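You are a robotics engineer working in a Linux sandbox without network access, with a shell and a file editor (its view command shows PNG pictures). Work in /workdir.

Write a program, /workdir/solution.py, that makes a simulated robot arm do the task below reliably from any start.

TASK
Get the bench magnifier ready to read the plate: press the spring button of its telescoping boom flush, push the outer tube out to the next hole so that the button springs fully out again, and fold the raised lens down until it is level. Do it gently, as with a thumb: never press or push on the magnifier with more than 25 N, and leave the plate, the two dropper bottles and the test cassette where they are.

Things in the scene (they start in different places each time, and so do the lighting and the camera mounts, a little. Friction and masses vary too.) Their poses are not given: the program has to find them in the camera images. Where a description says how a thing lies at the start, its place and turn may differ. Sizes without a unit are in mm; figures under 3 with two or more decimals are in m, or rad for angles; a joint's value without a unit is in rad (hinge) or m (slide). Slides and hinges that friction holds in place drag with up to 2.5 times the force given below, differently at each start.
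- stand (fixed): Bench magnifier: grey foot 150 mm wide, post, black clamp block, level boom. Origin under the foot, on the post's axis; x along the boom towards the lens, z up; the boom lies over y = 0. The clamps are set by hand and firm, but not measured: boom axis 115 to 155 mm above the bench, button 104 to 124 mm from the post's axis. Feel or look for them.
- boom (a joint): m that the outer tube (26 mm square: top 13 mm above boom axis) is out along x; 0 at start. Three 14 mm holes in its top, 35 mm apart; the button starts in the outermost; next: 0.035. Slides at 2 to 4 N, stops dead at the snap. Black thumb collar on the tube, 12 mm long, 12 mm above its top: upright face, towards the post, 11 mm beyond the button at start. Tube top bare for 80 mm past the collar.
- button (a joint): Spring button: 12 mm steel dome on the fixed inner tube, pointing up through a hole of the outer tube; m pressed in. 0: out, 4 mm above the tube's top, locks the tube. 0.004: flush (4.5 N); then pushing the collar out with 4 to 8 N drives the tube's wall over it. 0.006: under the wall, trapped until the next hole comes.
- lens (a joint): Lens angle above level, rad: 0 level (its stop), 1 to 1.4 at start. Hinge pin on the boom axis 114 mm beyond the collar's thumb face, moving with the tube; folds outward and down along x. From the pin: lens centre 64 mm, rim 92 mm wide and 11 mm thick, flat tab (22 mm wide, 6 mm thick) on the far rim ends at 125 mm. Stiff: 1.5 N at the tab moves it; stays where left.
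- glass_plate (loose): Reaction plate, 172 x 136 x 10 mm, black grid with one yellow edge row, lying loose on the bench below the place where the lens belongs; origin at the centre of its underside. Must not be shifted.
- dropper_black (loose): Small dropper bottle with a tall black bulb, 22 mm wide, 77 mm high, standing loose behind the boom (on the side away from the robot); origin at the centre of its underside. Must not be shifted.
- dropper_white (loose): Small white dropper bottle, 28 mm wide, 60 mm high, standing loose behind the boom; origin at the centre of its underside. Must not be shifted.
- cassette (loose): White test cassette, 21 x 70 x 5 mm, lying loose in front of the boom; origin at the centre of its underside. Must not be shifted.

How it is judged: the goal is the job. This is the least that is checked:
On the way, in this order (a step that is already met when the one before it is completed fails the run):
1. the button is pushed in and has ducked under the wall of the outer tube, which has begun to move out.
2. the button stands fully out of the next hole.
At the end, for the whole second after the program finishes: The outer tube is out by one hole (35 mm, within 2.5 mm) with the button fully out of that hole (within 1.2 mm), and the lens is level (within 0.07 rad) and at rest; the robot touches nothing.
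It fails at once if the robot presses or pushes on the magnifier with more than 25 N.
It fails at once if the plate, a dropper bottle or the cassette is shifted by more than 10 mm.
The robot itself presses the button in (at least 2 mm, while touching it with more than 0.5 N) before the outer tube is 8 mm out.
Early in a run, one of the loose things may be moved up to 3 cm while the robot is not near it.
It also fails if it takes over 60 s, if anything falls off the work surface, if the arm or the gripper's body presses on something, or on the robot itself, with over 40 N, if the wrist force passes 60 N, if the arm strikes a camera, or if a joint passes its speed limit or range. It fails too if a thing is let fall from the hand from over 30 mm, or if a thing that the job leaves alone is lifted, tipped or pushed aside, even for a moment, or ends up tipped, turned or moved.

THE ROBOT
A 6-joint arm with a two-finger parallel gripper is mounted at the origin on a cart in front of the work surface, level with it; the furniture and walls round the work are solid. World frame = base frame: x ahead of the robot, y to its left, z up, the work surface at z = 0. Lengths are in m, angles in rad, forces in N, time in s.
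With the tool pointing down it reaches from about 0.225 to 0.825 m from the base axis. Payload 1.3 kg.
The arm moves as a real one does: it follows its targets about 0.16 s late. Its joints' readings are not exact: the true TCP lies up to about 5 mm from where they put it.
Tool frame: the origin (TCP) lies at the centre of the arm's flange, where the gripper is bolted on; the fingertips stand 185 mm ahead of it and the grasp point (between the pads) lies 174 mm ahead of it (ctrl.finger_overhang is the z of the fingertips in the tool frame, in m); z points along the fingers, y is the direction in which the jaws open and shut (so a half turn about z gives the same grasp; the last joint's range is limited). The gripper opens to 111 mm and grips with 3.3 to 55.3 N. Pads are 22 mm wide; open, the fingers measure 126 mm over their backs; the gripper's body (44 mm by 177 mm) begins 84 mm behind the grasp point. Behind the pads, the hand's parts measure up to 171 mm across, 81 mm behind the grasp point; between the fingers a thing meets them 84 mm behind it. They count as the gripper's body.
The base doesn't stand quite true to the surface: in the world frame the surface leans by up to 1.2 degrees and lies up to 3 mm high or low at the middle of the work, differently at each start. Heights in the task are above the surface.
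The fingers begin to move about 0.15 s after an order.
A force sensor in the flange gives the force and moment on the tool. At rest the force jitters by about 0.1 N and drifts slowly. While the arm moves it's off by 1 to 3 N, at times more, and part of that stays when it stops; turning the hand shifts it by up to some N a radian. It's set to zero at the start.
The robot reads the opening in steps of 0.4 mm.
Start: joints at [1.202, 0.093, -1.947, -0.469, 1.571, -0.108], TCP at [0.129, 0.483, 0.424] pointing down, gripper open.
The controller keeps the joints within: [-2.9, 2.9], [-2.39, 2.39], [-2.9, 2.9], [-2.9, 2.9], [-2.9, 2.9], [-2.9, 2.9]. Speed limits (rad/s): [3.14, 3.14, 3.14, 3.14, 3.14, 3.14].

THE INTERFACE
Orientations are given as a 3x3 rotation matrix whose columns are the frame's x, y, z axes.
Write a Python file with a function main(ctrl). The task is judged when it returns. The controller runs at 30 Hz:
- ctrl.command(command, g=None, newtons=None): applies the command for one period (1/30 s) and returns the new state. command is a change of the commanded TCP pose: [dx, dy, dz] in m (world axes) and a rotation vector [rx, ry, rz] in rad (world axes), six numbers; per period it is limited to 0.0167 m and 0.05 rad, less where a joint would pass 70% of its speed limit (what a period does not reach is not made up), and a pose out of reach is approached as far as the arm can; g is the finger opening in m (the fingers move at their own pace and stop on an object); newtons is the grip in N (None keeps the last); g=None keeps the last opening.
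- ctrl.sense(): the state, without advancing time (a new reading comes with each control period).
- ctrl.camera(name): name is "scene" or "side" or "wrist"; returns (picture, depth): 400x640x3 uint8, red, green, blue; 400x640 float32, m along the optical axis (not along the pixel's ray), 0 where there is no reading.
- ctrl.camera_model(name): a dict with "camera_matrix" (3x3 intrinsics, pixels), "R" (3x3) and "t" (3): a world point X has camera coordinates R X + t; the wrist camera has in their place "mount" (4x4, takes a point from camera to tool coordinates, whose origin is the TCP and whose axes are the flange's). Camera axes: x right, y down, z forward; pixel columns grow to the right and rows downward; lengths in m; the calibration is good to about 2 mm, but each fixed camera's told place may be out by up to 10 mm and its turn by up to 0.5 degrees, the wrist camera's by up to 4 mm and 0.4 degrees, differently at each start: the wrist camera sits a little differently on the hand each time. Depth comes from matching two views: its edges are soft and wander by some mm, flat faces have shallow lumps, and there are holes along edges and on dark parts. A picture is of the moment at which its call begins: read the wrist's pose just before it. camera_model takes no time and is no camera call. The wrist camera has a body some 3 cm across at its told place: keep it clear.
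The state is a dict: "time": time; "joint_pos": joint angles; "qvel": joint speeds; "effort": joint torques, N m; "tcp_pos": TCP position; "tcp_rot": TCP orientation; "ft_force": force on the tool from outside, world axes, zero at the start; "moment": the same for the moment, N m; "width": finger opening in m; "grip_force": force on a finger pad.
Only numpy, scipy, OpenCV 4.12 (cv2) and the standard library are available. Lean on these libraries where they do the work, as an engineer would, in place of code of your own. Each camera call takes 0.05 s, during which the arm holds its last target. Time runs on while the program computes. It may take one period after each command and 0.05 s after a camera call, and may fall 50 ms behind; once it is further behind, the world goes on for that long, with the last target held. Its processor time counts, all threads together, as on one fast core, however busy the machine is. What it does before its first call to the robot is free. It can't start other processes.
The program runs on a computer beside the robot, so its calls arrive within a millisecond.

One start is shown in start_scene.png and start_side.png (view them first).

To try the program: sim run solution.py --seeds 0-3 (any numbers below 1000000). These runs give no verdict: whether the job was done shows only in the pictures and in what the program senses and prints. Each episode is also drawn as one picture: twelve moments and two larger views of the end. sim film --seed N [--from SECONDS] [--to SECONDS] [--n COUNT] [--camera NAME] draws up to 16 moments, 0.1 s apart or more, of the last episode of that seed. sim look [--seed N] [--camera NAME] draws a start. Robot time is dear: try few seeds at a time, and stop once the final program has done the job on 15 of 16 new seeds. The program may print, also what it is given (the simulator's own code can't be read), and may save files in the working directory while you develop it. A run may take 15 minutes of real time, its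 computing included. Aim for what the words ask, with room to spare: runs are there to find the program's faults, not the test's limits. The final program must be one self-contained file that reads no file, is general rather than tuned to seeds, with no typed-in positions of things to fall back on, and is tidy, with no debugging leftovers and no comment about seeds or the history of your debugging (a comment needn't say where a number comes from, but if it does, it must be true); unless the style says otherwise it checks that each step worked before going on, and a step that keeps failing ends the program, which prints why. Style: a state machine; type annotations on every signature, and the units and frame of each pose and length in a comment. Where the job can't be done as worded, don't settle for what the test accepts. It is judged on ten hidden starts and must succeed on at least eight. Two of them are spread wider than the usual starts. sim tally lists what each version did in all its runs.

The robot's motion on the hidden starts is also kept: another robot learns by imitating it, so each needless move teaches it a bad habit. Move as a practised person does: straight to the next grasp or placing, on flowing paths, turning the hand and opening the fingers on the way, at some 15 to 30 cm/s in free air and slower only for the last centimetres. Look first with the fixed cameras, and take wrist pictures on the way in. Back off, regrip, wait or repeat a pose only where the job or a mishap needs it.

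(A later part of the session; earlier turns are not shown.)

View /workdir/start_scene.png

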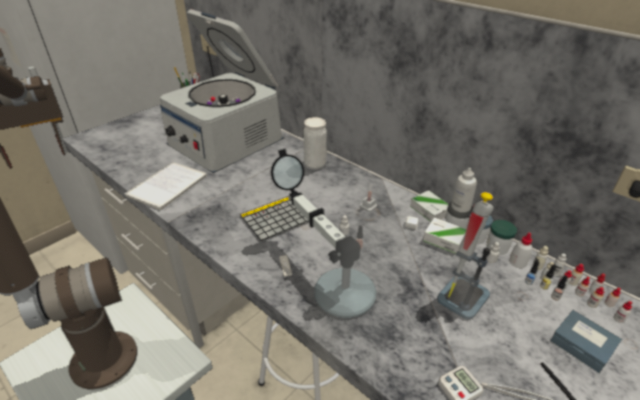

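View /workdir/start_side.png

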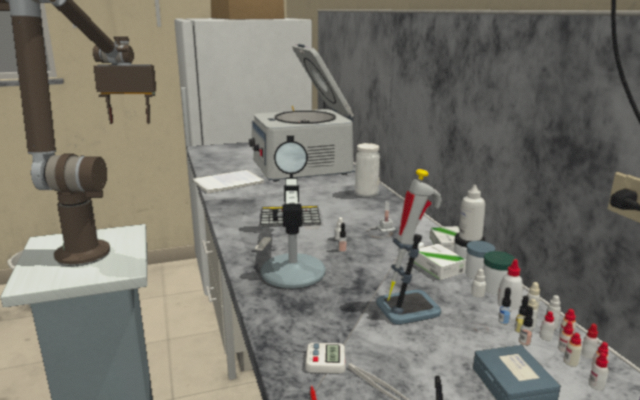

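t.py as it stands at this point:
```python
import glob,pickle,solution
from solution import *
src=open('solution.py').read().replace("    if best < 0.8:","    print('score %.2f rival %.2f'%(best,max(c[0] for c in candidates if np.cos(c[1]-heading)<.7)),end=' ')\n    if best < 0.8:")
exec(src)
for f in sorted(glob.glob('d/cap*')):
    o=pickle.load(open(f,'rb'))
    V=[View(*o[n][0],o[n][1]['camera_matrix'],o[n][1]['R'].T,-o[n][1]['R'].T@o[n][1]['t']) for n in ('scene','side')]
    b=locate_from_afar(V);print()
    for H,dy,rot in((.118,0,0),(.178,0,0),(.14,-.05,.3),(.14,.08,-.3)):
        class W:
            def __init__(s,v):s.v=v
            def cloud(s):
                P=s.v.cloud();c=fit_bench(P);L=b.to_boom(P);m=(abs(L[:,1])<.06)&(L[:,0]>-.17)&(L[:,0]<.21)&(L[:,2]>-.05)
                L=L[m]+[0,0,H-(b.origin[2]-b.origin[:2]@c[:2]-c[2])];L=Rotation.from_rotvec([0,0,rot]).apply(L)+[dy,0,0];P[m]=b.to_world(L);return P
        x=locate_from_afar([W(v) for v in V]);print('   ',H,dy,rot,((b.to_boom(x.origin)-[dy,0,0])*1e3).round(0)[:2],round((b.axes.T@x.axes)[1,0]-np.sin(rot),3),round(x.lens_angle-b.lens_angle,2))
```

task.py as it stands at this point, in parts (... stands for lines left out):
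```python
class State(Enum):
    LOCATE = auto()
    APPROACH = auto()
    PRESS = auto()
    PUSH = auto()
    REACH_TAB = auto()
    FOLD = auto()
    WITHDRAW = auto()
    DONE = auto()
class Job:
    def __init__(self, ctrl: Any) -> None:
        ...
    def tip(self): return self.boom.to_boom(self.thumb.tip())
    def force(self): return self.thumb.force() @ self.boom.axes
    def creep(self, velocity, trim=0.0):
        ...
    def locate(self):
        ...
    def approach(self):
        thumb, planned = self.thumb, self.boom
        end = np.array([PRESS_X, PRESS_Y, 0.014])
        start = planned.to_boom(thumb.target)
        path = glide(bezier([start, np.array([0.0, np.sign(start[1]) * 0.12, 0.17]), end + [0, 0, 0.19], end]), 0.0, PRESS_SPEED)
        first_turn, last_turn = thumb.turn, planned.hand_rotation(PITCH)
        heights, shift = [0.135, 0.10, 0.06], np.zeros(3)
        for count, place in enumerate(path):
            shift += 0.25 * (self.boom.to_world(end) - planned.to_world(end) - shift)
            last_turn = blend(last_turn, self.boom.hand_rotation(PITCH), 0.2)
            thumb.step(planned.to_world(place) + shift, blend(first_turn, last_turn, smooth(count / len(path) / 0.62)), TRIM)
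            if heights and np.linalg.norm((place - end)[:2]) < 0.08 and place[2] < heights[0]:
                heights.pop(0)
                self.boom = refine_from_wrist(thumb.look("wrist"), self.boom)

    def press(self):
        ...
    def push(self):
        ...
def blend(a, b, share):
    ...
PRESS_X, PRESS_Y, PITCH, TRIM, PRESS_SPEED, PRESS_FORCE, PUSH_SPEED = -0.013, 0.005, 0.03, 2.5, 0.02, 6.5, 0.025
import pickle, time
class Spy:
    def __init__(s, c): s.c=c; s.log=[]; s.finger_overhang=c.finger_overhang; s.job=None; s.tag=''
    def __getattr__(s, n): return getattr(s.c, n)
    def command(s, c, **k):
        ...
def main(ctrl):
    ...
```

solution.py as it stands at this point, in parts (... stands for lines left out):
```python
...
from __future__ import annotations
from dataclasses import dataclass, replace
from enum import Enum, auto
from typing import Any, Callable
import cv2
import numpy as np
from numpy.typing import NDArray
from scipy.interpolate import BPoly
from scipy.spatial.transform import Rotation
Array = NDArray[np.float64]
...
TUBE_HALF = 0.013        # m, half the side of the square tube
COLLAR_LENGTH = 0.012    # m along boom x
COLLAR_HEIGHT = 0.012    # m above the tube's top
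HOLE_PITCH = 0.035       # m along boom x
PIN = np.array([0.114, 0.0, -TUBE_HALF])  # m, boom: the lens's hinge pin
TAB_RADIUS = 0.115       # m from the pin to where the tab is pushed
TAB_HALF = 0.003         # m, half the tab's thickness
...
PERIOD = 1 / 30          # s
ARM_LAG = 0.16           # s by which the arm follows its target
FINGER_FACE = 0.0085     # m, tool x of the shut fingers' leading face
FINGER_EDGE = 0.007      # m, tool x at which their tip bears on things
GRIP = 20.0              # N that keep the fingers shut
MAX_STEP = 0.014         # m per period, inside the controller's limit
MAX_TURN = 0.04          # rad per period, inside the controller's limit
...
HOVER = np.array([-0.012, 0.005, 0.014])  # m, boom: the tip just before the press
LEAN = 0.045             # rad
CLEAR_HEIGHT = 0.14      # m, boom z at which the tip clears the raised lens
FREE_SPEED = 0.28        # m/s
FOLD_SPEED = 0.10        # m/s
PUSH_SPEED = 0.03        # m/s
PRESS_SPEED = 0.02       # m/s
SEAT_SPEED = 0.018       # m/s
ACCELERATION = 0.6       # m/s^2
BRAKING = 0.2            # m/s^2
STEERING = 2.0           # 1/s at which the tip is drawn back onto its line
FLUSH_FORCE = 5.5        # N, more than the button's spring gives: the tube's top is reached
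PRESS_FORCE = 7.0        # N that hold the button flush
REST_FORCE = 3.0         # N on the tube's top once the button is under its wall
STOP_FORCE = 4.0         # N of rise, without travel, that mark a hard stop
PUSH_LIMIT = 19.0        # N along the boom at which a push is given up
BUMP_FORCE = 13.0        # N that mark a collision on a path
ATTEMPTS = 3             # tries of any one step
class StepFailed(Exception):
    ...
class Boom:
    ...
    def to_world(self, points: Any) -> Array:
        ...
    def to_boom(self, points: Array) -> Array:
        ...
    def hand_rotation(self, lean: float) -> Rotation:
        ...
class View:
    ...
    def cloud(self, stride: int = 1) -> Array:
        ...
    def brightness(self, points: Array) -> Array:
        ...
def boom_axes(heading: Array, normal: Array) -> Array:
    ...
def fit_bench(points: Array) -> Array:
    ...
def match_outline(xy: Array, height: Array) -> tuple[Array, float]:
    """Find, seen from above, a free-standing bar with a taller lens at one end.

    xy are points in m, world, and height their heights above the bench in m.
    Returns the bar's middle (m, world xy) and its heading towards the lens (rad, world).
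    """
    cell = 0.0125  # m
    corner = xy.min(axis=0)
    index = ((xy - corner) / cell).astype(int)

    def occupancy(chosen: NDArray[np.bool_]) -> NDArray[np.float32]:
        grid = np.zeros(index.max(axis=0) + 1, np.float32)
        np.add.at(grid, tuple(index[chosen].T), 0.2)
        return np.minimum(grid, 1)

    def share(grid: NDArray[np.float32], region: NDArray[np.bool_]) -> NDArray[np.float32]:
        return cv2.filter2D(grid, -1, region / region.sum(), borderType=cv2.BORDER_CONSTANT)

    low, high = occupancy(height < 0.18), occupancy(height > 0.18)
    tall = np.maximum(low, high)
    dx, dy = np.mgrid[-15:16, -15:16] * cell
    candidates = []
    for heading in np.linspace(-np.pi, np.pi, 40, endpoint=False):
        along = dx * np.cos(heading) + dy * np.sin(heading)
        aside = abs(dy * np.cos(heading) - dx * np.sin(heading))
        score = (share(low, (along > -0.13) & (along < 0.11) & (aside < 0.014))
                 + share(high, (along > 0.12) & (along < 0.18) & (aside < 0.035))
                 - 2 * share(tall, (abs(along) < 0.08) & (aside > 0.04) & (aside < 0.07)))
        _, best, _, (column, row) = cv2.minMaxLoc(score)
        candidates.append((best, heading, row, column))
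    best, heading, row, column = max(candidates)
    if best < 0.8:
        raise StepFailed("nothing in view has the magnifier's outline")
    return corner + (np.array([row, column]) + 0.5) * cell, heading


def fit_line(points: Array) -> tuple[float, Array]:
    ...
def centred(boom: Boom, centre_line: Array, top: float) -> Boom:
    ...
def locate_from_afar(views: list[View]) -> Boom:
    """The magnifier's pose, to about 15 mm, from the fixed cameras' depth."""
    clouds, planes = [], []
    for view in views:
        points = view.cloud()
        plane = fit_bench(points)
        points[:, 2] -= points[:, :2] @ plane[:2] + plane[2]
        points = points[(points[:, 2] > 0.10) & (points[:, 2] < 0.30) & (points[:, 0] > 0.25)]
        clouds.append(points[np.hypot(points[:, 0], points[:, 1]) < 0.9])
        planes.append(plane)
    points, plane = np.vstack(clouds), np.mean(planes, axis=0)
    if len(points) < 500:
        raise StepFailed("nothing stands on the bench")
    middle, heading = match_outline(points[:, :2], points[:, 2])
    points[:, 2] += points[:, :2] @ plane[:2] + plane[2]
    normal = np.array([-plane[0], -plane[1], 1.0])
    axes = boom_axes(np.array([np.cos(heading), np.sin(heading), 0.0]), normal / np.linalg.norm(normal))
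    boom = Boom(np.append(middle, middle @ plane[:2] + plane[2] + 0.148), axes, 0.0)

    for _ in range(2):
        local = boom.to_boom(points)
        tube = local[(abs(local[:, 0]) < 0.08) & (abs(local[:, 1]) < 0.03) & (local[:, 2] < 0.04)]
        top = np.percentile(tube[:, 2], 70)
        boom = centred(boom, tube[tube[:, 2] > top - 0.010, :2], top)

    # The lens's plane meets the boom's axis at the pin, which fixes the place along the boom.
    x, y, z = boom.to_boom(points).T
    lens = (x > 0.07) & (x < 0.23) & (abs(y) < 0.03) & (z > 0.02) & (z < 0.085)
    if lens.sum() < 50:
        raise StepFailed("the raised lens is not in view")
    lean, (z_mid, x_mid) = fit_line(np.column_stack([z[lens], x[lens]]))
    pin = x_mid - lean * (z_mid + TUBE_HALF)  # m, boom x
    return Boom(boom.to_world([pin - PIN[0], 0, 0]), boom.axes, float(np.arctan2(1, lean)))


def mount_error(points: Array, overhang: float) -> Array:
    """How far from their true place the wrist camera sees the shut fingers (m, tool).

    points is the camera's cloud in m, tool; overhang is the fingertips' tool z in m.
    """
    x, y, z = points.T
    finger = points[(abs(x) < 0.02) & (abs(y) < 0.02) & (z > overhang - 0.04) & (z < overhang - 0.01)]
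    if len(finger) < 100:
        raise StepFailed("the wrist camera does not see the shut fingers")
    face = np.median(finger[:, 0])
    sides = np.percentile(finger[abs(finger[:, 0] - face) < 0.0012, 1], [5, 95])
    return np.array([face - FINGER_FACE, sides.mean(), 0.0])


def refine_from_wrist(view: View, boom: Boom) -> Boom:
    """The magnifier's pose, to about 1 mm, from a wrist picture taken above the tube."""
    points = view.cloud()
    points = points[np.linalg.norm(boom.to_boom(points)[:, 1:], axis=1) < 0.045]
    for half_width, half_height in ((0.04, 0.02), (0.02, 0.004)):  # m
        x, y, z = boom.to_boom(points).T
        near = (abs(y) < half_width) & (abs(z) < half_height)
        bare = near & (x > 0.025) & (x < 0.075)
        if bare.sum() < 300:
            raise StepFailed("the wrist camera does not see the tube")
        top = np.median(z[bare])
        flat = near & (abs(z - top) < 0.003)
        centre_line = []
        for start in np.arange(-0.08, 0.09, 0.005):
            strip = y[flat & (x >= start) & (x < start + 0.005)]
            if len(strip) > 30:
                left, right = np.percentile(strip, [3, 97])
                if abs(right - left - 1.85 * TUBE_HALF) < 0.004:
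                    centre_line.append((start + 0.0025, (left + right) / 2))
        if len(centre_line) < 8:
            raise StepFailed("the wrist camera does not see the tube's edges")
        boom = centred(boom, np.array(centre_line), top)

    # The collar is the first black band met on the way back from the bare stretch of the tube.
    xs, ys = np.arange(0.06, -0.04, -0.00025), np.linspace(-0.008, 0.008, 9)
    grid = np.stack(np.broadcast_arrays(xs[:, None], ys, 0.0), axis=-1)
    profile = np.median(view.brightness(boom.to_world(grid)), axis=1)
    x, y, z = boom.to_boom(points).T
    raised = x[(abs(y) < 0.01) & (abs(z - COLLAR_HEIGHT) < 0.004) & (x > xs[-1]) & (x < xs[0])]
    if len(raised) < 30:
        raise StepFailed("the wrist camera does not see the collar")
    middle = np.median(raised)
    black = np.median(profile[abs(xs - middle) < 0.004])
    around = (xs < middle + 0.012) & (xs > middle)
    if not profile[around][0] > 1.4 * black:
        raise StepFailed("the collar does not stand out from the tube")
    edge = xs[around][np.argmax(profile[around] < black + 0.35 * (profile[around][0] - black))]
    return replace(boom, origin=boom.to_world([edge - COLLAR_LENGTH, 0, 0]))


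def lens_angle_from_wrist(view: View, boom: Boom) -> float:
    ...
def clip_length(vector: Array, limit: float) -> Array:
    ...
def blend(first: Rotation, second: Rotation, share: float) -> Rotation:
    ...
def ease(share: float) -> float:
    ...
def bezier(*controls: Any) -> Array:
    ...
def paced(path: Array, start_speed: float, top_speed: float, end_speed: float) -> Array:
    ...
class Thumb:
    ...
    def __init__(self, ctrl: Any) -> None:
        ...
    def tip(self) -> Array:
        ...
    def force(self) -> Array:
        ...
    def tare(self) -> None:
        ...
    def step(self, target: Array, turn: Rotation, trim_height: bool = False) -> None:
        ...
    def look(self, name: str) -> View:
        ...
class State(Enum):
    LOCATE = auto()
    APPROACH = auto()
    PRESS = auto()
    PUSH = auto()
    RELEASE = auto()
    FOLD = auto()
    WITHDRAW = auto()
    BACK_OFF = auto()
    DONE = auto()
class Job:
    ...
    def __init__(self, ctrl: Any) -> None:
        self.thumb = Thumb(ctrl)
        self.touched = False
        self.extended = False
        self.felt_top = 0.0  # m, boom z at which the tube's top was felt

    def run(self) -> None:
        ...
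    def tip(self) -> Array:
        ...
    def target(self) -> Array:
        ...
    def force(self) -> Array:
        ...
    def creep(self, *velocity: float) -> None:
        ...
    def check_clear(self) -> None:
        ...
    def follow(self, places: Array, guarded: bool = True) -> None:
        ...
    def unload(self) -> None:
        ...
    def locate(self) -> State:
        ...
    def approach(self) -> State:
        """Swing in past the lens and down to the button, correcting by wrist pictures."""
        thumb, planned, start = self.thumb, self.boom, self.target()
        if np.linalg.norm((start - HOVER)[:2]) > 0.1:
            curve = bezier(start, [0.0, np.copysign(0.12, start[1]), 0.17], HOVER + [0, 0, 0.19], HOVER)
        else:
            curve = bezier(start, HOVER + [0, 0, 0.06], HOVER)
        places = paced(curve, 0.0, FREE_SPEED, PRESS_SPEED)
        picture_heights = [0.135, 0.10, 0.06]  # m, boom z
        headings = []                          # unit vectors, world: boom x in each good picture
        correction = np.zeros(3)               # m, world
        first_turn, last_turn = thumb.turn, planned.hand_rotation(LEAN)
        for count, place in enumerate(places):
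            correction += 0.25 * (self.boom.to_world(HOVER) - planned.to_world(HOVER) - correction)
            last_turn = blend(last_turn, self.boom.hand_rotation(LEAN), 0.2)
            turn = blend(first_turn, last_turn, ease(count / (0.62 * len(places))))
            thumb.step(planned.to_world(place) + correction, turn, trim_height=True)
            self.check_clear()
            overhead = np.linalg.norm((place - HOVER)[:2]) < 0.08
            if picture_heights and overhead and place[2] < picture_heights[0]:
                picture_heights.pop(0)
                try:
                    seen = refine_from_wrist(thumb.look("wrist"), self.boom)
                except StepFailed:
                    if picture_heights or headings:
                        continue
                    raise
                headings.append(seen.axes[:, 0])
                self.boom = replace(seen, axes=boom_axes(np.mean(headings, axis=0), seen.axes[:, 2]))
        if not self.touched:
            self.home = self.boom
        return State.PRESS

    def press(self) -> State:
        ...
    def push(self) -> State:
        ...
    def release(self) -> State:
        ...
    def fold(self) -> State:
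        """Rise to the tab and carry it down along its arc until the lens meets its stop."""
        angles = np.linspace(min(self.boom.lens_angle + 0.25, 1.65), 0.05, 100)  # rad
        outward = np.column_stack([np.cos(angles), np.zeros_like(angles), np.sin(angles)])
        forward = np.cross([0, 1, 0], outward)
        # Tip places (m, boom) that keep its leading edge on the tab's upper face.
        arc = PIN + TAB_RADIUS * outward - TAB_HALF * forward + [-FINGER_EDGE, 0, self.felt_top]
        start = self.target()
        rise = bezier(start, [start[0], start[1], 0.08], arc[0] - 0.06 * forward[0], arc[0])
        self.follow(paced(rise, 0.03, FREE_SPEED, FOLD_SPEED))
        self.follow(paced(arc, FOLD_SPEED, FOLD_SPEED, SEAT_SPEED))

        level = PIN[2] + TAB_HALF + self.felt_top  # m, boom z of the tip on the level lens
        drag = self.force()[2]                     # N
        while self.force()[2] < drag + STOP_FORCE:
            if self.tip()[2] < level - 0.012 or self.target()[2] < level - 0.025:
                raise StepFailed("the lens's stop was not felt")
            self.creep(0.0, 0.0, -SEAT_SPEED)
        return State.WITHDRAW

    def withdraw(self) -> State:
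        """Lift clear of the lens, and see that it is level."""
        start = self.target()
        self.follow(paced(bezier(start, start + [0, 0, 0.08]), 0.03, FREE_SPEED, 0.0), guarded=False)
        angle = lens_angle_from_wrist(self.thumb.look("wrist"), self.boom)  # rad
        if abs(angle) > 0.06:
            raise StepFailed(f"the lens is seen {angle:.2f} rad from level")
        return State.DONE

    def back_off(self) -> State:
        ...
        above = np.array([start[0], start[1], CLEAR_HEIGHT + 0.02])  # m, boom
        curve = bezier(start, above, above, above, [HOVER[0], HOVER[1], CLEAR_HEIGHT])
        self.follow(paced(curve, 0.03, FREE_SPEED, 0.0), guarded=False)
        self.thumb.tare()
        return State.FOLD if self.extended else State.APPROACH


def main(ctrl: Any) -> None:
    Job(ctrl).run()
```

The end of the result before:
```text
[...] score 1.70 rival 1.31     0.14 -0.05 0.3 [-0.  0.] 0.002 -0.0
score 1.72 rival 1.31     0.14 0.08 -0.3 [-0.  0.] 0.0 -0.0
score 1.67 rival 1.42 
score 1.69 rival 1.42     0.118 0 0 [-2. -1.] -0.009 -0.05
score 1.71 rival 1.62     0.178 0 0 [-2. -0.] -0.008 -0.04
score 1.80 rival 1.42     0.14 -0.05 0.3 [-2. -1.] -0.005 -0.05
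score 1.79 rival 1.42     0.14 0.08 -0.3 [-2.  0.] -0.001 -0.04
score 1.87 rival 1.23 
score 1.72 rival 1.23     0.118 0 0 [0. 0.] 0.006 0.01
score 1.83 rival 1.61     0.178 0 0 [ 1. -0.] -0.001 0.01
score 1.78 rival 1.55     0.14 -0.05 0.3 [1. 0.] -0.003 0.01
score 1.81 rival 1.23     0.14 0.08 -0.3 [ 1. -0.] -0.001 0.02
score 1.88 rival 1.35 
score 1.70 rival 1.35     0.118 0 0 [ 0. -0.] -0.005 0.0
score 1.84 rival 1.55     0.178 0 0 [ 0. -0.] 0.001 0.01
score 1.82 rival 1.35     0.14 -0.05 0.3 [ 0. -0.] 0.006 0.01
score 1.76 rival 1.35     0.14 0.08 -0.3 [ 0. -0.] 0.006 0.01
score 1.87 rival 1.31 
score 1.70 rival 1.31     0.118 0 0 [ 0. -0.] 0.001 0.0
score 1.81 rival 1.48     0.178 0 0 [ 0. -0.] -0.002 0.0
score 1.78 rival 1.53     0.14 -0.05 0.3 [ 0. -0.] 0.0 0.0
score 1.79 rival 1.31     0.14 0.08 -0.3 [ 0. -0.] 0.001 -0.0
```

```bash
cd /workdir; python3 - <<'E'
s=open('solution.py').read()
def rep(a,b):
    global s
    assert s.count(a)==1,a
    s=s.replace(a,b)
a=s.index('    low, high = occupancy');b=s.index('    best, heading, row, column = max')
s=s[:a]+'''    # For each likely height (m) of the tube's top: what stands level with it, and well above it.
    layers = [(occupancy(abs(height - top + 0.008) < 0.022), occupancy(height > top + 0.045))
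              for top in (0.135, 0.16)]
    anything = occupancy(height > 0)
    dx, dy = np.mgrid[-15:16, -15:16] * cell
    candidates = []
    for heading in np.linspace(-np.pi, np.pi, 40, endpoint=False):
        along = dx * np.cos(heading) + dy * np.sin(heading)        # m from the bar's middle
        aside = abs(dy * np.cos(heading) - dx * np.sin(heading))   # m from its centre line
        bar = (along > -0.13) & (along < 0.10) & (aside < 0.014)
        lens = (along > 0.12) & (along < 0.18) & (aside < 0.035)
        flanks = (abs(along) < 0.08) & (aside > 0.04) & (aside < 0.07)
        crowding = 2 * share(anything, flanks)
        for level, above in layers:
            score = share(level - above, bar) + share(above, lens) - crowding
            _, best, _, (column, row) = cv2.minMaxLoc(score)
            candidates.append((best, heading, row, column))
'''+s[b:]
open('solution.py','w').write(s)
E
python3 t.py
```

```text
score 1.81 rival 1.15 
score 1.72 rival 1.15     0.118 0 0 [-0. -0.] 0.0 -0.01
score 1.70 rival 1.09     0.178 0 0 [-0.  0.] 0.006 -0.01
score 1.75 rival 1.27     0.14 -0.05 0.3 [-0. -0.] 0.004 -0.01
score 1.83 rival 1.10     0.14 0.08 -0.3 [-0.  0.] 0.008 -0.01
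score 1.60 rival 1.11 
score 1.60 rival 1.11     0.118 0 0 [-0. -0.] 0.004 -0.0
score 1.61 rival 1.11     0.178 0 0 [-0. -0.] 0.01 -0.0
score 1.71 rival 1.13     0.14 -0.05 0.3 [0. 0.] 0.007 -0.0
score 1.70 rival 1.11     0.14 0.08 -0.3 [-0.  0.] 0.002 -0.0
score 1.67 rival 1.12 
score 1.69 rival 1.12     0.118 0 0 [-2. -1.] -0.009 -0.05
score 1.58 rival 1.12     0.178 0 0 [-1. -0.] -0.003 -0.04
score 1.81 rival 1.16     0.14 -0.05 0.3 [-2. -1.] -0.005 -0.05
score 1.79 rival 1.12     0.14 0.08 -0.3 [-2.  0.] -0.001 -0.04
score 1.88 rival 1.10 
score 1.72 rival 1.10     0.118 0 0 [0. 0.] 0.006 0.01
score 1.68 rival 1.10     0.178 0 0 [1. 0.] 0.0 0.02
score 1.76 rival 1.56     0.14 -0.05 0.3 [1. 0.] -0.003 0.01
score 1.81 rival 1.10     0.14 0.08 -0.3 [ 1. -0.] -0.001 0.02
score 1.78 rival 1.13 
score 1.70 rival 1.13     0.118 0 0 [ 0. -0.] -0.005 0.0
score 1.74 rival 1.13     0.178 0 0 [ 0. -0.] 0.001 0.01
score 1.81 rival 1.22     0.14 -0.05 0.3 [ 0. -0.] 0.006 0.01
score 1.76 rival 1.13     0.14 0.08 -0.3 [ 0. -0.] 0.006 0.01
score 1.72 rival 1.12 
score 1.71 rival 1.13     0.118 0 0 [-0. -0.] -0.001 -0.01
score 1.62 rival 1.12     0.178 0 0 [-0. -0.] -0.004 -0.0
score 1.78 rival 1.54     0.14 -0.05 0.3 [ 0. -0.] -0.001 -0.0
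score 1.78 rival 1.12     0.14 0.08 -0.3 [-0. -0.] -0.003 -0.01
```

```bash
cd /workdir; cp solution.py s0.py; sed -i 's|score = share(level - above, bar) + share(above, lens) - crowding|score = share(level - above, bar) + share(above - level, lens) - crowding|' solution.py; python3 t.py | cut -c1-70
```

```text
score 1.49 rival 1.09 
score 1.41 rival 1.09     0.118 0 0 [-0. -0.] 0.01 -0.01
score 1.52 rival 1.09     0.178 0 0 [-0.  0.] 0.006 -0.01
score 1.55 rival 1.09     0.14 -0.05 0.3 [-0. -0.] 0.007 -0.01
score 1.54 rival 1.09     0.14 0.08 -0.3 [-0.  0.] 0.004 -0.01
score 1.31 rival 1.11 
score 1.24 rival 1.11     0.118 0 0 [-0.  0.] -0.003 -0.0
score 1.34 rival 1.11     0.178 0 0 [-0. -0.] 0.01 -0.0
score 1.46 rival 1.11     0.14 -0.05 0.3 [-0. -0.] 0.006 -0.0
score 1.43 rival 1.11     0.14 0.08 -0.3 [-0.  0.] 0.002 -0.0
score 1.19 rival 1.12 
score 1.15 rival 1.12     0.118 0 0 [-2. -1.] -0.004 -0.04
score 1.25 rival 1.12     0.178 0 0 [-1. -0.] -0.013 -0.04
score 1.38 rival 1.12     0.14 -0.05 0.3 [-1. -0.] -0.016 -0.04
score 1.37 rival 1.12     0.14 0.08 -0.3 [-1.  0.] -0.011 -0.04
score 1.46 rival 1.10 
score 1.29 rival 1.10     0.118 0 0 [ 0. -0.] 0.009 0.01
score 1.41 rival 1.10     0.178 0 0 [0. 0.] -0.001 0.01
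score 1.42 rival 1.13     0.14 -0.05 0.3 [ 0. -0.] 0.006 0.01
score 1.36 rival 1.10     0.14 0.08 -0.3 [-0.  0.] 0.002 0.0
score 1.41 rival 1.13 
score 1.19 rival 1.13     0.118 0 0 [ 0. -0.] -0.005 0.0
score 1.43 rival 1.13     0.178 0 0 [ 0. -0.] 0.001 0.01
score 1.36 rival 1.13     0.14 -0.05 0.3 [ 0. -0.] 0.003 0.01
score 1.32 rival 1.13     0.14 0.08 -0.3 [ 0. -0.] 0.002 0.01
score 1.45 rival 1.12 
score 1.44 rival 1.12     0.118 0 0 [-0. -0.] -0.001 -0.01
score 1.40 rival 1.12     0.178 0 0 [-0. -0.] -0.004 -0.0
score 1.58 rival 1.26     0.14 -0.05 0.3 [ 0. -0.] -0.0 -0.0
score 1.53 rival 1.12     0.14 0.08 -0.3 [-0. -0.] -0.001 -0.01
```

```bash
cd /workdir; cp s0.py solution.py; sed -i 's|^LEAN = 0.045 *# rad|LEAN = 0.045             # rad|' solution.py; python3 - <<'E'
s=open('/workdir/solution.py').read()
def rep(a,b):
    global s
    assert s.count(a)==1,a
    s=s.replace(a,b)
rep('''    boom = Boom(np.append(middle, middle @ plane[:2] + plane[2] + 0.148), axes, 0.0)
''','''    nominal_top = middle @ plane[:2] + plane[2] + 0.148  # m, world z: mid-range of the clamp
    boom = Boom(np.append(middle, nominal_top), axes, 0.0)
''')
rep('''    normal = np.array([-plane[0], -plane[1], 1.0])
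    axes = boom_axes(np.array([np.cos(heading), np.sin(heading), 0.0]), normal / np.linalg.norm(normal))
''','''    normal = np.array([-plane[0], -plane[1], 1.0]) / np.hypot(np.hypot(*plane[:2]), 1.0)
    axes = boom_axes(np.array([np.cos(heading), np.sin(heading), 0.0]), normal)
''')
rep("    clouds, planes = [], []\n","    clouds, planes = [], []  # clouds: world x, y and height above the bench, in m\n")
rep("    points[:, 2] += points[:, :2] @ plane[:2] + plane[2]\n","    points[:, 2] += points[:, :2] @ plane[:2] + plane[2]  # back to m, world\n")
rep("        local = boom.to_boom(points)\n","        local = boom.to_boom(points)  # m, boom\n")
rep('''    xs, ys = np.arange(0.06, -0.04, -0.00025), np.linspace(-0.008, 0.008, 9)
''','''    xs, ys = np.arange(0.06, -0.04, -0.00025), np.linspace(-0.008, 0.008, 9)  # m, boom
''')
rep("        centre_line = []\n","        centre_line = []  # m, boom xy: middles of the strips that show the tube's full width\n")
rep("    middle = np.median(raised)\n","    middle = np.median(raised)  # m, boom x\n")
rep('''    edge = xs[around][np.argmax(profile[around] < black + 0.35 * (profile[around][0] - black))]
''','''    dark = profile[around] < black + 0.35 * (profile[around][0] - black)
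    edge = xs[around][np.argmax(dark)]  # m, boom x of the collar's far face
''')
rep("    face = np.median(finger[:, 0])\n","    face = np.median(finger[:, 0])  # m, tool x\n")
rep("        thumb, planned, start = self.thumb, self.boom, self.target()\n","        thumb, planned = self.thumb, self.boom\n        start = self.target()  # m, boom, as are the curve and its places\n")
rep("        start = self.target()\n        rise","        start = self.target()  # m, boom\n        rise")
rep("        start = self.target()\n        self.follow","        start = self.target()  # m, boom\n        self.follow")
rep("        start = self.target()\n        above","        start = self.target()  # m, boom\n        above")
rep('''def main(ctrl: Any) -> None:
''','''def main(ctrl: Any) -> None:
    """Do the job with the robot controller ctrl."""
''')
rep('''        self.touched = False
        self.extended = False
''','''        self.touched = False   # the thumb has been down on the tube
        self.extended = False  # the button has snapped into the next hole
''')
rep("self.felt_top = 0.0  # m","self.felt_top = 0.0    # m")
open('/workdir/solution.py','w').write(s)
E
sed -n '1,70p;330,600p' solution.py; sim run solution.py --seeds 100-107
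```

```text
"""Get the bench magnifier ready: press its button, push the boom out one hole, fold the lens level.

The shut fingers are used as a thumb. The fixed cameras find the magnifier, wrist pictures taken
on the way in refine it, and every contact is felt with the force sensor.

Units are m, rad, N and s throughout. Frames:
  world  the robot's base frame.
  tool   origin at the flange, z along the fingers, y along the jaws' travel.
  boom   origin on the tube's top, at the foot of the collar's thumb face (it moves out with the
         tube); x along the boom towards the lens, z along the bench's normal.
"""
from __future__ import annotations

from dataclasses import dataclass, replace
from enum import Enum, auto
from typing import Any, Callable

import cv2
import numpy as np
from numpy.typing import NDArray
from scipy.interpolate import BPoly
from scipy.spatial.transform import Rotation

Array = NDArray[np.float64]

# The magnifier.
TUBE_HALF = 0.013        # m, half the side of the square tube
COLLAR_LENGTH = 0.012    # m along boom x
COLLAR_HEIGHT = 0.012    # m above the tube's top
HOLE_PITCH = 0.035       # m along boom x
PIN = np.array([0.114, 0.0, -TUBE_HALF])  # m, boom: the lens's hinge pin
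TAB_RADIUS = 0.115       # m from the pin to where the tab is pushed
TAB_HALF = 0.003         # m, half the tab's thickness

# The robot.
PERIOD = 1 / 30          # s
ARM_LAG = 0.16           # s by which the arm follows its target
FINGER_FACE = 0.0085     # m, tool x of the shut fingers' leading face
FINGER_EDGE = 0.007      # m, tool x at which their tip bears on things
GRIP = 20.0              # N that keep the fingers shut
MAX_STEP = 0.014         # m per period, inside the controller's limit
MAX_TURN = 0.04          # rad per period, inside the controller's limit

# The moves. The shut fingers have a groove between them, so the thumb comes down a little to one
# side, with one solid fingertip on the button. Its tip leads by about as much as the wrist
# yields when it pushes, so that its heel stays down while the tube's wall rides over the button.
HOVER = np.array([-0.012, 0.005, 0.014])  # m, boom: the tip just before the press
LEAN = 0.045             # rad
CLEAR_HEIGHT = 0.14      # m, boom z at which the tip clears the raised lens
FREE_SPEED = 0.28        # m/s
FOLD_SPEED = 0.10        # m/s
PUSH_SPEED = 0.03        # m/s
PRESS_SPEED = 0.02       # m/s
SEAT_SPEED = 0.018       # m/s
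ACCELERATION = 0.6       # m/s^2
BRAKING = 0.2            # m/s^2
STEERING = 2.0           # 1/s at which the tip is drawn back onto its line
FLUSH_FORCE = 5.5        # N, more than the button's spring gives: the tube's top is reached
PRESS_FORCE = 7.0        # N that hold the button flush
REST_FORCE = 3.0         # N on the tube's top once the button is under its wall
STOP_FORCE = 4.0         # N of rise, without travel, that mark a hard stop
PUSH_LIMIT = 19.0        # N along the boom at which a push is given up
BUMP_FORCE = 13.0        # N that mark a collision on a path
ATTEMPTS = 3             # tries of any one step


class StepFailed(Exception):
    """A step did not work; the message says why."""


class Thumb:
    """The shut fingers, steered by the middle of their tip."""

    def __init__(self, ctrl: Any) -> None:
        self.ctrl = ctrl
        self.state = ctrl.sense()
        self.reach = np.array([0.0, 0.0, ctrl.finger_overhang])  # m, tool: flange to tip
        # The pose last asked for (world). The hand may sag at first, but is aimed straight down.
        down = np.array([0.0, 0.0, -1.0])
        self.turn = Rotation.from_matrix(boom_axes(self.state["tcp_rot"][:, 0], down))
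        self.target = self.state["tcp_pos"] + self.turn.apply(self.reach)   # m, world
        self.heights = [(self.state["time"], self.target[2])]               # s, m (world z)
        self.readings = [self.state["ft_force"]]                            # N, world
        self.force_zero = np.zeros(3)                                       # N, world

    def tip(self) -> Array:
        """Where the tip is (m, world)."""
        return self.state["tcp_pos"] + self.state["tcp_rot"] @ self.reach

    def force(self) -> Array:
        """Force on the tool since the last tare (N, world), averaged over two readings."""
        return np.mean(self.readings[-2:], axis=0) - self.force_zero

    def tare(self) -> None:
        """Take the last few force readings as zero."""
        self.force_zero = np.mean(self.readings[-6:], axis=0)

    def step(self, target: Array, turn: Rotation, trim_height: bool = False) -> None:
        """Ask for a tip place (m, world) and an orientation (world) for one period.

        trim_height, for free air only, slowly takes out any standing error in height.
        """
        shift = clip_length(target - self.target, MAX_STEP)
        spin = clip_length((turn * self.turn.inv()).as_rotvec(), MAX_TURN)
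        turn = Rotation.from_rotvec(spin) * self.turn
        flange_shift = shift - turn.apply(self.reach) + self.turn.apply(self.reach)
        if trim_height:
            due = np.interp(self.state["time"] - ARM_LAG, *zip(*self.heights[-12:]))
            flange_shift[2] += 1.5 * PERIOD * (due - self.tip()[2])
        self.state = self.ctrl.command(np.append(flange_shift, spin), g=0.0, newtons=GRIP)
        self.target, self.turn = self.target + shift, turn
        self.heights.append((self.state["time"], self.target[2]))
        self.readings.append(self.state["ft_force"])

    def look(self, name: str) -> View:
        """Take a picture. The wrist camera's place is corrected by the fingers that it sees."""
        model, state = self.ctrl.camera_model(name), self.ctrl.sense()
        picture, depth = self.ctrl.camera(name)
        intrinsics = model["camera_matrix"]
        if "mount" not in model:
            return View(picture, depth, intrinsics, model["R"].T, -model["R"].T @ model["t"])
        axes, origin = model["mount"][:3, :3], model["mount"][:3, 3]  # tool frame, m
        in_tool = View(picture, depth, intrinsics, axes, origin).cloud()
        origin = origin - mount_error(in_tool, self.reach[2])
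        return View(picture, depth, intrinsics, state["tcp_rot"] @ axes,
                    state["tcp_pos"] + state["tcp_rot"] @ origin)


# ------------------------------------------------------------------------------------- the job

class State(Enum):
    LOCATE = auto()
    APPROACH = auto()
    PRESS = auto()
    PUSH = auto()
    RELEASE = auto()
    FOLD = auto()
    WITHDRAW = auto()
    BACK_OFF = auto()
    DONE = auto()


class Job:
    """The state machine. Each state's method returns the next state or raises StepFailed."""

    boom: Boom  # the latest estimate
    home: Boom  # the estimate before the tube was first touched

    def __init__(self, ctrl: Any) -> None:
        self.thumb = Thumb(ctrl)
        self.touched = False   # the thumb has been down on the tube
        self.extended = False  # the button has snapped into the next hole
        self.felt_top = 0.0    # m, boom z at which the tube's top was felt

    def run(self) -> None:
        """Work through the states, backing off and trying again after a failed one."""
        steps: dict[State, Callable[[], State]] = {
            State.LOCATE: self.locate, State.APPROACH: self.approach, State.PRESS: self.press,
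            State.PUSH: self.push, State.RELEASE: self.release, State.FOLD: self.fold,
            State.WITHDRAW: self.withdraw, State.BACK_OFF: self.back_off}
        failures = dict.fromkeys(State, 0)
        state = State.LOCATE
        while state is not State.DONE:
            try:
                state = steps[state]()
            except StepFailed as reason:
                failures[state] += 1
                print(f"{state.name} failed: {reason}")
                if failures[state] == ATTEMPTS:
                    print(f"Giving up: {state.name} failed {ATTEMPTS} times.")
                    if state is not State.LOCATE:
                        self.unload()
                    return
                if state is not State.LOCATE:
                    state = State.BACK_OFF
        print("Done: the boom is out by one hole and the lens is level.")

    def tip(self) -> Array:
        """Where the tip is (m, boom)."""
        return self.boom.to_boom(self.thumb.tip())

    def target(self) -> Array:
        """Where the tip was last asked to be (m, boom)."""
        return self.boom.to_boom(self.thumb.target)

    def force(self) -> Array:
        """Force on the tool (N, boom)."""
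        return self.thumb.force() @ self.boom.axes

    def creep(self, *velocity: float) -> None:
        """Move for one period at a velocity (m/s, boom)."""
        self.thumb.step(self.thumb.target + self.boom.axes @ velocity * PERIOD, self.thumb.turn)

    def check_clear(self) -> None:
        """Fail if the hand has run into something."""
        if np.linalg.norm(self.force()) > BUMP_FORCE:
            raise StepFailed("the hand met something in its way")

    def follow(self, places: Array, guarded: bool = True) -> None:
        """Visit places (m, boom), one per period."""
        for place in places:
            self.thumb.step(self.boom.to_world(place), self.thumb.turn)
            if guarded:
                self.check_clear()

    def unload(self) -> None:
        """Ease off the collar, so that the bent wrist cannot spring forward over it."""
        for _ in range(20):
            if -self.force()[0] < 5.0:  # N; the arm's lag takes off the rest
                break
            self.creep(-0.06, 0.0, 0.01)

    def locate(self) -> State:
        """Find the magnifier with the fixed cameras."""
        self.boom = locate_from_afar([self.thumb.look("scene"), self.thumb.look("side")])
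        return State.APPROACH

    def approach(self) -> State:
        """Swing in past the lens and down to the button, correcting by wrist pictures."""
        thumb, planned = self.thumb, self.boom
        start = self.target()  # m, boom, as are the curve and its places
        if np.linalg.norm((start - HOVER)[:2]) > 0.1:
            curve = bezier(start, [0.0, np.copysign(0.12, start[1]), 0.17], HOVER + [0, 0, 0.19], HOVER)
        else:
            curve = bezier(start, HOVER + [0, 0, 0.06], HOVER)
        places = paced(curve, 0.0, FREE_SPEED, PRESS_SPEED)
        picture_heights = [0.135, 0.10, 0.06]  # m, boom z
        headings = []                          # unit vectors, world: boom x in each good picture
        correction = np.zeros(3)               # m, world
        first_turn, last_turn = thumb.turn, planned.hand_rotation(LEAN)
        for count, place in enumerate(places):
            correction += 0.25 * (self.boom.to_world(HOVER) - planned.to_world(HOVER) - correction)
            last_turn = blend(last_turn, self.boom.hand_rotation(LEAN), 0.2)
            turn = blend(first_turn, last_turn, ease(count / (0.62 * len(places))))
            thumb.step(planned.to_world(place) + correction, turn, trim_height=True)
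            self.check_clear()
            overhead = np.linalg.norm((place - HOVER)[:2]) < 0.08
            if picture_heights and overhead and place[2] < picture_heights[0]:
                picture_heights.pop(0)
                try:
                    seen = refine_from_wrist(thumb.look("wrist"), self.boom)
                except StepFailed:
                    if picture_heights or headings:
                        continue
                    raise
                headings.append(seen.axes[:, 0])
                self.boom = replace(seen, axes=boom_axes(np.mean(headings, axis=0), seen.axes[:, 2]))
        if not self.touched:
            self.home = self.boom
        return State.PRESS

    def press(self) -> State:
        """Press the button in until the tube's top stops the thumb."""
        self.touched = True
        for _ in range(60):
            if self.tip()[2] < 0.011:
                break
            self.creep(*STEERING * (HOVER - self.tip())[:2], -PRESS_SPEED)
            self.check_clear()
        self.thumb.tare()
        while (load := self.force()[2]) < FLUSH_FORCE:  # N
            if self.target()[2] < -0.014:
                raise StepFailed("the thumb found no tube under it")
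            free = np.interp(load, [0.8, 2.2], [1.0, 0.0])  # 1 in the air, 0 on the button
            self.creep(*free * STEERING * (HOVER - self.tip())[:2], -PRESS_SPEED * max(free, 0.4))
        if self.tip()[2] > 0.007:
            raise StepFailed("the thumb stopped well above the tube's top")
        self.felt_top = self.tip()[2]
        return State.PUSH

    def push(self) -> State:
        """Holding the button down, push the collar out until the tube stops dead."""
        record = []  # (m that the tube is out, N of push)
        for _ in range(240):
            force = self.force()
            out, thrust = self.home.to_boom(self.thumb.tip())[0] + FINGER_EDGE, -force[0]
            record.append((out, thrust))
            thrust_on_arrival = min(past for where, past in record if where > out - 0.001)
            if out > HOLE_PITCH + 0.007:
                break
            if out > HOLE_PITCH - 0.002 and thrust > max(thrust_on_arrival, 4.0) + STOP_FORCE:
                return State.RELEASE
            if thrust > PUSH_LIMIT:
                raise StepFailed(f"the tube is stuck {1000 * out:.0f} mm out")
            # Velocities in m/s: slow down under load, yield sideways, and keep the downward force.
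            ahead = np.interp(thrust, [8.0, 15.0], [PUSH_SPEED, PUSH_SPEED / 3])
            aside = 0.0025 * force[1] + STEERING * (HOVER[1] - self.tip()[1])
            excess = force[2] - (PRESS_FORCE if out < 0.009 else REST_FORCE)  # N
            self.creep(ahead, np.clip(aside, -0.015, 0.015), np.clip(0.0015 * excess, -0.01, 0.006))
        raise StepFailed("no snap was felt at the next hole")

    def release(self) -> State:
        """Let go of the collar, which now stands one hole further out."""
        self.unload()
        self.boom = replace(self.home, origin=self.home.to_world([HOLE_PITCH, 0, 0]))
        self.extended = True
        return State.FOLD

    def fold(self) -> State:
        """Rise to the tab and carry it down along its arc until the lens meets its stop."""
        angles = np.linspace(min(self.boom.lens_angle + 0.25, 1.65), 0.05, 100)  # rad
        outward = np.column_stack([np.cos(angles), np.zeros_like(angles), np.sin(angles)])
        forward = np.cross([0, 1, 0], outward)
        # Tip places (m, boom) that keep its leading edge on the tab's upper face.
        arc = PIN + TAB_RADIUS * outward - TAB_HALF * forward + [-FINGER_EDGE, 0, self.felt_top]
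        start = self.target()  # m, boom
        rise = bezier(start, [start[0], start[1], 0.08], arc[0] - 0.06 * forward[0], arc[0])
        self.follow(paced(rise, 0.03, FREE_SPEED, FOLD_SPEED))
        self.follow(paced(arc, FOLD_SPEED, FOLD_SPEED, SEAT_SPEED))

        level = PIN[2] + TAB_HALF + self.felt_top  # m, boom z of the tip on the level lens
        drag = self.force()[2]                     # N
        while self.force()[2] < drag + STOP_FORCE:
            if self.tip()[2] < level - 0.012 or self.target()[2] < level - 0.025:
                raise StepFailed("the lens's stop was not felt")
            self.creep(0.0, 0.0, -SEAT_SPEED)
        return State.WITHDRAW

    def withdraw(self) -> State:
        """Lift clear of the lens, and see that it is level."""
        start = self.target()  # m, boom
        self.follow(paced(bezier(start, start + [0, 0, 0.08]), 0.03, FREE_SPEED, 0.0), guarded=False)
        angle = lens_angle_from_wrist(self.thumb.look("wrist"), self.boom)  # rad
        if abs(angle) > 0.06:
            raise StepFailed(f"the lens is seen {angle:.2f} rad from level")
        return State.DONE

    def back_off(self) -> State:
        """After a failed step, go up and over the button, from where either half can restart."""
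        self.unload()
        start = self.target()  # m, boom
        above = np.array([start[0], start[1], CLEAR_HEIGHT + 0.02])  # m, boom
        curve = bezier(start, above, above, above, [HOVER[0], HOVER[1], CLEAR_HEIGHT])
        self.follow(paced(curve, 0.03, FREE_SPEED, 0.0), guarded=False)
        self.thumb.tare()
        return State.FOLD if self.extended else State.APPROACH


def main(ctrl: Any) -> None:
    """Do the job with the robot controller ctrl."""
    Job(ctrl).run()
seed 100: ran (13.58 s, 0.15 s of it while the program computed)
  peaks (forces smoothed over 0.04 s; joint_speed as a share of its limit): {'wrist_N': 13.0, 'joint_speed': 0.27}
  printed:
    Done: the boom is out by one hole and the lens is level.
seed 101: ran (13.57 s, 0.14 s of it while the program computed)
  peaks (forces smoothed over 0.04 s; joint_speed as a share of its limit): {'wrist_N': 16.25, 'joint_speed': 0.37}
  printed:
    Done: the boom is out by one hole and the lens is level.
seed 102: ran (13.24 s, 0.14 s of it while the program computed)
  peaks (forces smoothed over 0.04 s; joint_speed as a share of its limit): {'wrist_N': 14.1, 'joint_speed': 0.3}
  printed:
    Done: the boom is out by one hole and the lens is level.
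seed 103: ran (13.61 s, 0.14 s of it while the program computed)
  peaks (forces smoothed over 0.04 s; joint_speed as a share of its limit): {'wrist_N': 13.98, 'joint_speed': 0.4}
  printed:
    Done: the boom is out by one hole and the lens is level.
seed 104: ran (13.89 s, 0.12 s of it while the program computed)
  peaks (forces smoothed over 0.04 s; joint_speed as a share of its limit): {'wrist_N': 15.75, 'joint_speed': 0.26}
  printed:
    Done: the boom is out by one hole and the lens is level.
seed 105: ran (12.97 s, 0.13 s of it while the program computed)
  peaks (forces smoothed over 0.04 s; joint_speed as a share of its limit): {'wrist_N': 10.75, 'joint_speed': 0.31}
  printed:
    Done: the boom is out by one hole and the lens is level.
seed 106: ran (13.2 s, 0.13 s of it while the program computed)
  peaks (forces smoothed over 0.04 s; joint_speed as a share of its limit): {'wrist_N': 12.61, 'joint_speed': 0.31}
  printed:
    Done: the boom is out by one hole and the lens is level.
seed 107: ran (13.18 s, 0.12 s of it while the program computed)
  peaks (forces smoothed over 0.04 s; joint_speed as a share of its limit): {'wrist_N': 13.75, 'joint_speed': 0.25}
  printed:
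    Done: the boom is out by one hole and the lens is level.
seed 100 drawn, picture: /workdir/pics/film_28_100.png
seed 101 drawn, picture: /workdir/pics/film_28_101.png
seed 102 drawn, picture: /workdir/pics/film_28_102.png
seed 103 drawn, picture: /workdir/pics/film_28_103.png
seed 104 drawn, picture: /workdir/pics/film_28_104.png
seed 105 drawn, picture: /workdir/pics/film_28_105.png
seed 106 drawn, picture: /workdir/pics/film_28_106.png
seed 107 drawn, picture: /workdir/pics/film_28_107.png
8 run
```

```bash
cd /workdir; sim run solution.py --seeds 108-115 | grep -v -e drawn -e printed; python3 - <<'E'
import cv2,glob,numpy as np
t=[]
for s in range(100,116):
    im=cv2.imread(sorted(glob.glob(f'/workdir/pics/film_*_{s}.png'))[-1])
    t.append(cv2.resize(im[760:1060,720:1080],None,fx=1.3,fy=1.3,interpolation=cv2.INTER_CUBIC))
cv2.imwrite('/workdir/a.png',np.vstack([np.hstack(t[i:i+4]) for i in range(0,16,4)]))
E
sim film --seed 101 --from 3.5 --to 12.4 --n 16 --camera wrist; sim tally
```

View /workdir/a.png

```text
seed 108: ran (13.81 s, 0.14 s of it while the program computed)
  peaks (forces smoothed over 0.04 s; joint_speed as a share of its limit): {'wrist_N': 13.86, 'joint_speed': 0.33}
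    Done: the boom is out by one hole and the lens is level.
seed 109: ran (13.04 s, 0.14 s of it while the program computed)
  peaks (forces smoothed over 0.04 s; joint_speed as a share of its limit): {'wrist_N': 15.26, 'joint_speed': 0.37}
    Done: the boom is out by one hole and the lens is level.
seed 110: ran (14.13 s, 0.13 s of it while the program computed)
  peaks (forces smoothed over 0.04 s; joint_speed as a share of its limit): {'wrist_N': 14.29, 'joint_speed': 0.34}
    Done: the boom is out by one hole and the lens is level.
seed 111: ran (13.71 s, 0.14 s of it while the program computed)
  peaks (forces smoothed over 0.04 s; joint_speed as a share of its limit): {'wrist_N': 13.18, 'joint_speed': 0.4}
    Done: the boom is out by one hole and the lens is level.
seed 112: ran (13.18 s, 0.12 s of it while the program computed)
  peaks (forces smoothed over 0.04 s; joint_speed as a share of its limit): {'wrist_N': 15.38, 'joint_speed': 0.28}
    Done: the boom is out by one hole and the lens is level.
seed 113: ran (14.24 s, 0.11 s of it while the program computed)
  peaks (forces smoothed over 0.04 s; joint_speed as a share of its limit): {'wrist_N': 12.96, 'joint_speed': 0.32}
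    Done: the boom is out by one hole and the lens is level.
seed 114: ran (13.17 s, 0.14 s of it while the program computed)
  peaks (forces smoothed over 0.04 s; joint_speed as a share of its limit): {'wrist_N': 14.33, 'joint_speed': 0.36}
    Done: the boom is out by one hole and the lens is level.
seed 115: ran (13.59 s, 0.12 s of it while the program computed)
  peaks (forces smoothed over 0.04 s; joint_speed as a share of its limit): {'wrist_N': 11.77, 'joint_speed': 0.36}
    Done: the boom is out by one hole and the lens is level.
8 run
picture: /workdir/pics/part_0_101.png
version 1, cap.py: 6 runs, on seeds 0-5; peak wrist force 2 N, highest fall 0 mm, largest shift of a thing to be left alone 0 mm
version 2, ex1.py: 3 runs, on seeds 0-2; peak wrist force 2 N, highest fall 0 mm, largest shift of a thing to be left alone 0 mm
version 3, x.py: 1 runs, on seeds 1; peak wrist force 22 N, highest fall 0 mm, largest shift of a thing to be left alone 0 mm
version 4, x.py: 1 runs, on seeds 1; peak wrist force 13 N, highest fall 0 mm, largest shift of a thing to be left alone 0 mm
version 5, x.py: 2 runs, on seeds 3-4; peak wrist force 15 N, highest fall 0 mm, largest shift of a thing to be left alone 0 mm
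version 6, x.py: 4 runs, on seeds 3-6; peak wrist force 16 N, highest fall 0 mm, largest shift of a thing to be left alone 0 mm
version 7, x.py: 2 runs, on seeds 3,6; peak wrist force 16 N, highest fall 0 mm, largest shift of a thing to be left alone 0 mm
version 8, x.py: 1 runs, on seeds 7; peak wrist force 19 N, highest fall 0 mm, largest shift of a thing to be left alone 0 mm
version 9, solution.py as it stands: 16 runs, on seeds 100-115; peak wrist force 16 N, highest fall 0 mm, largest shift of a thing to be left alone 0 mm
```

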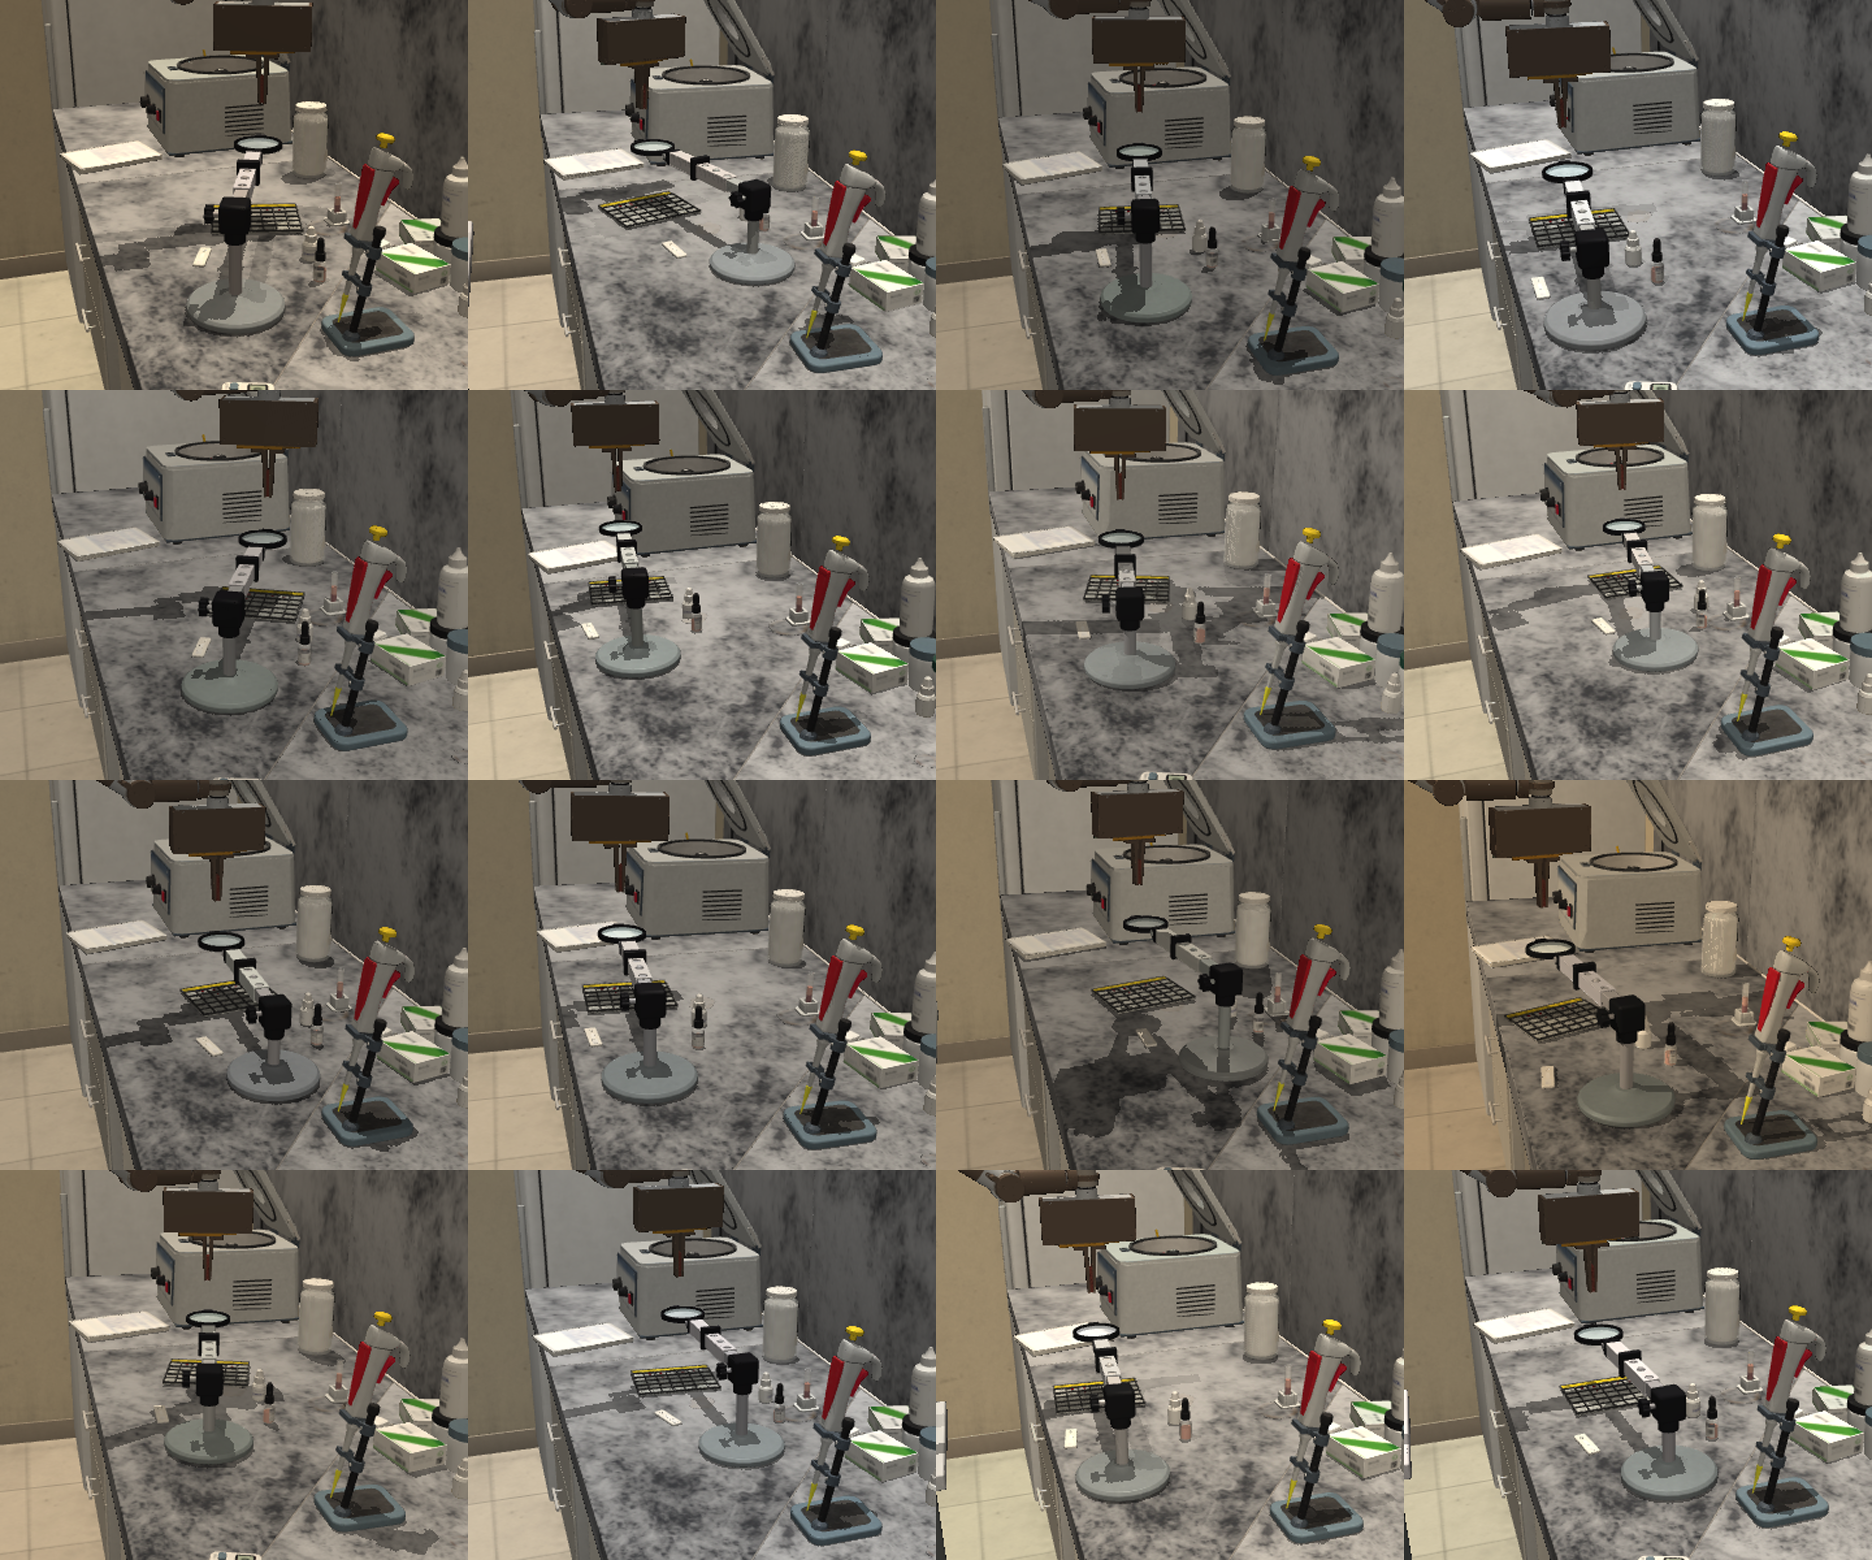

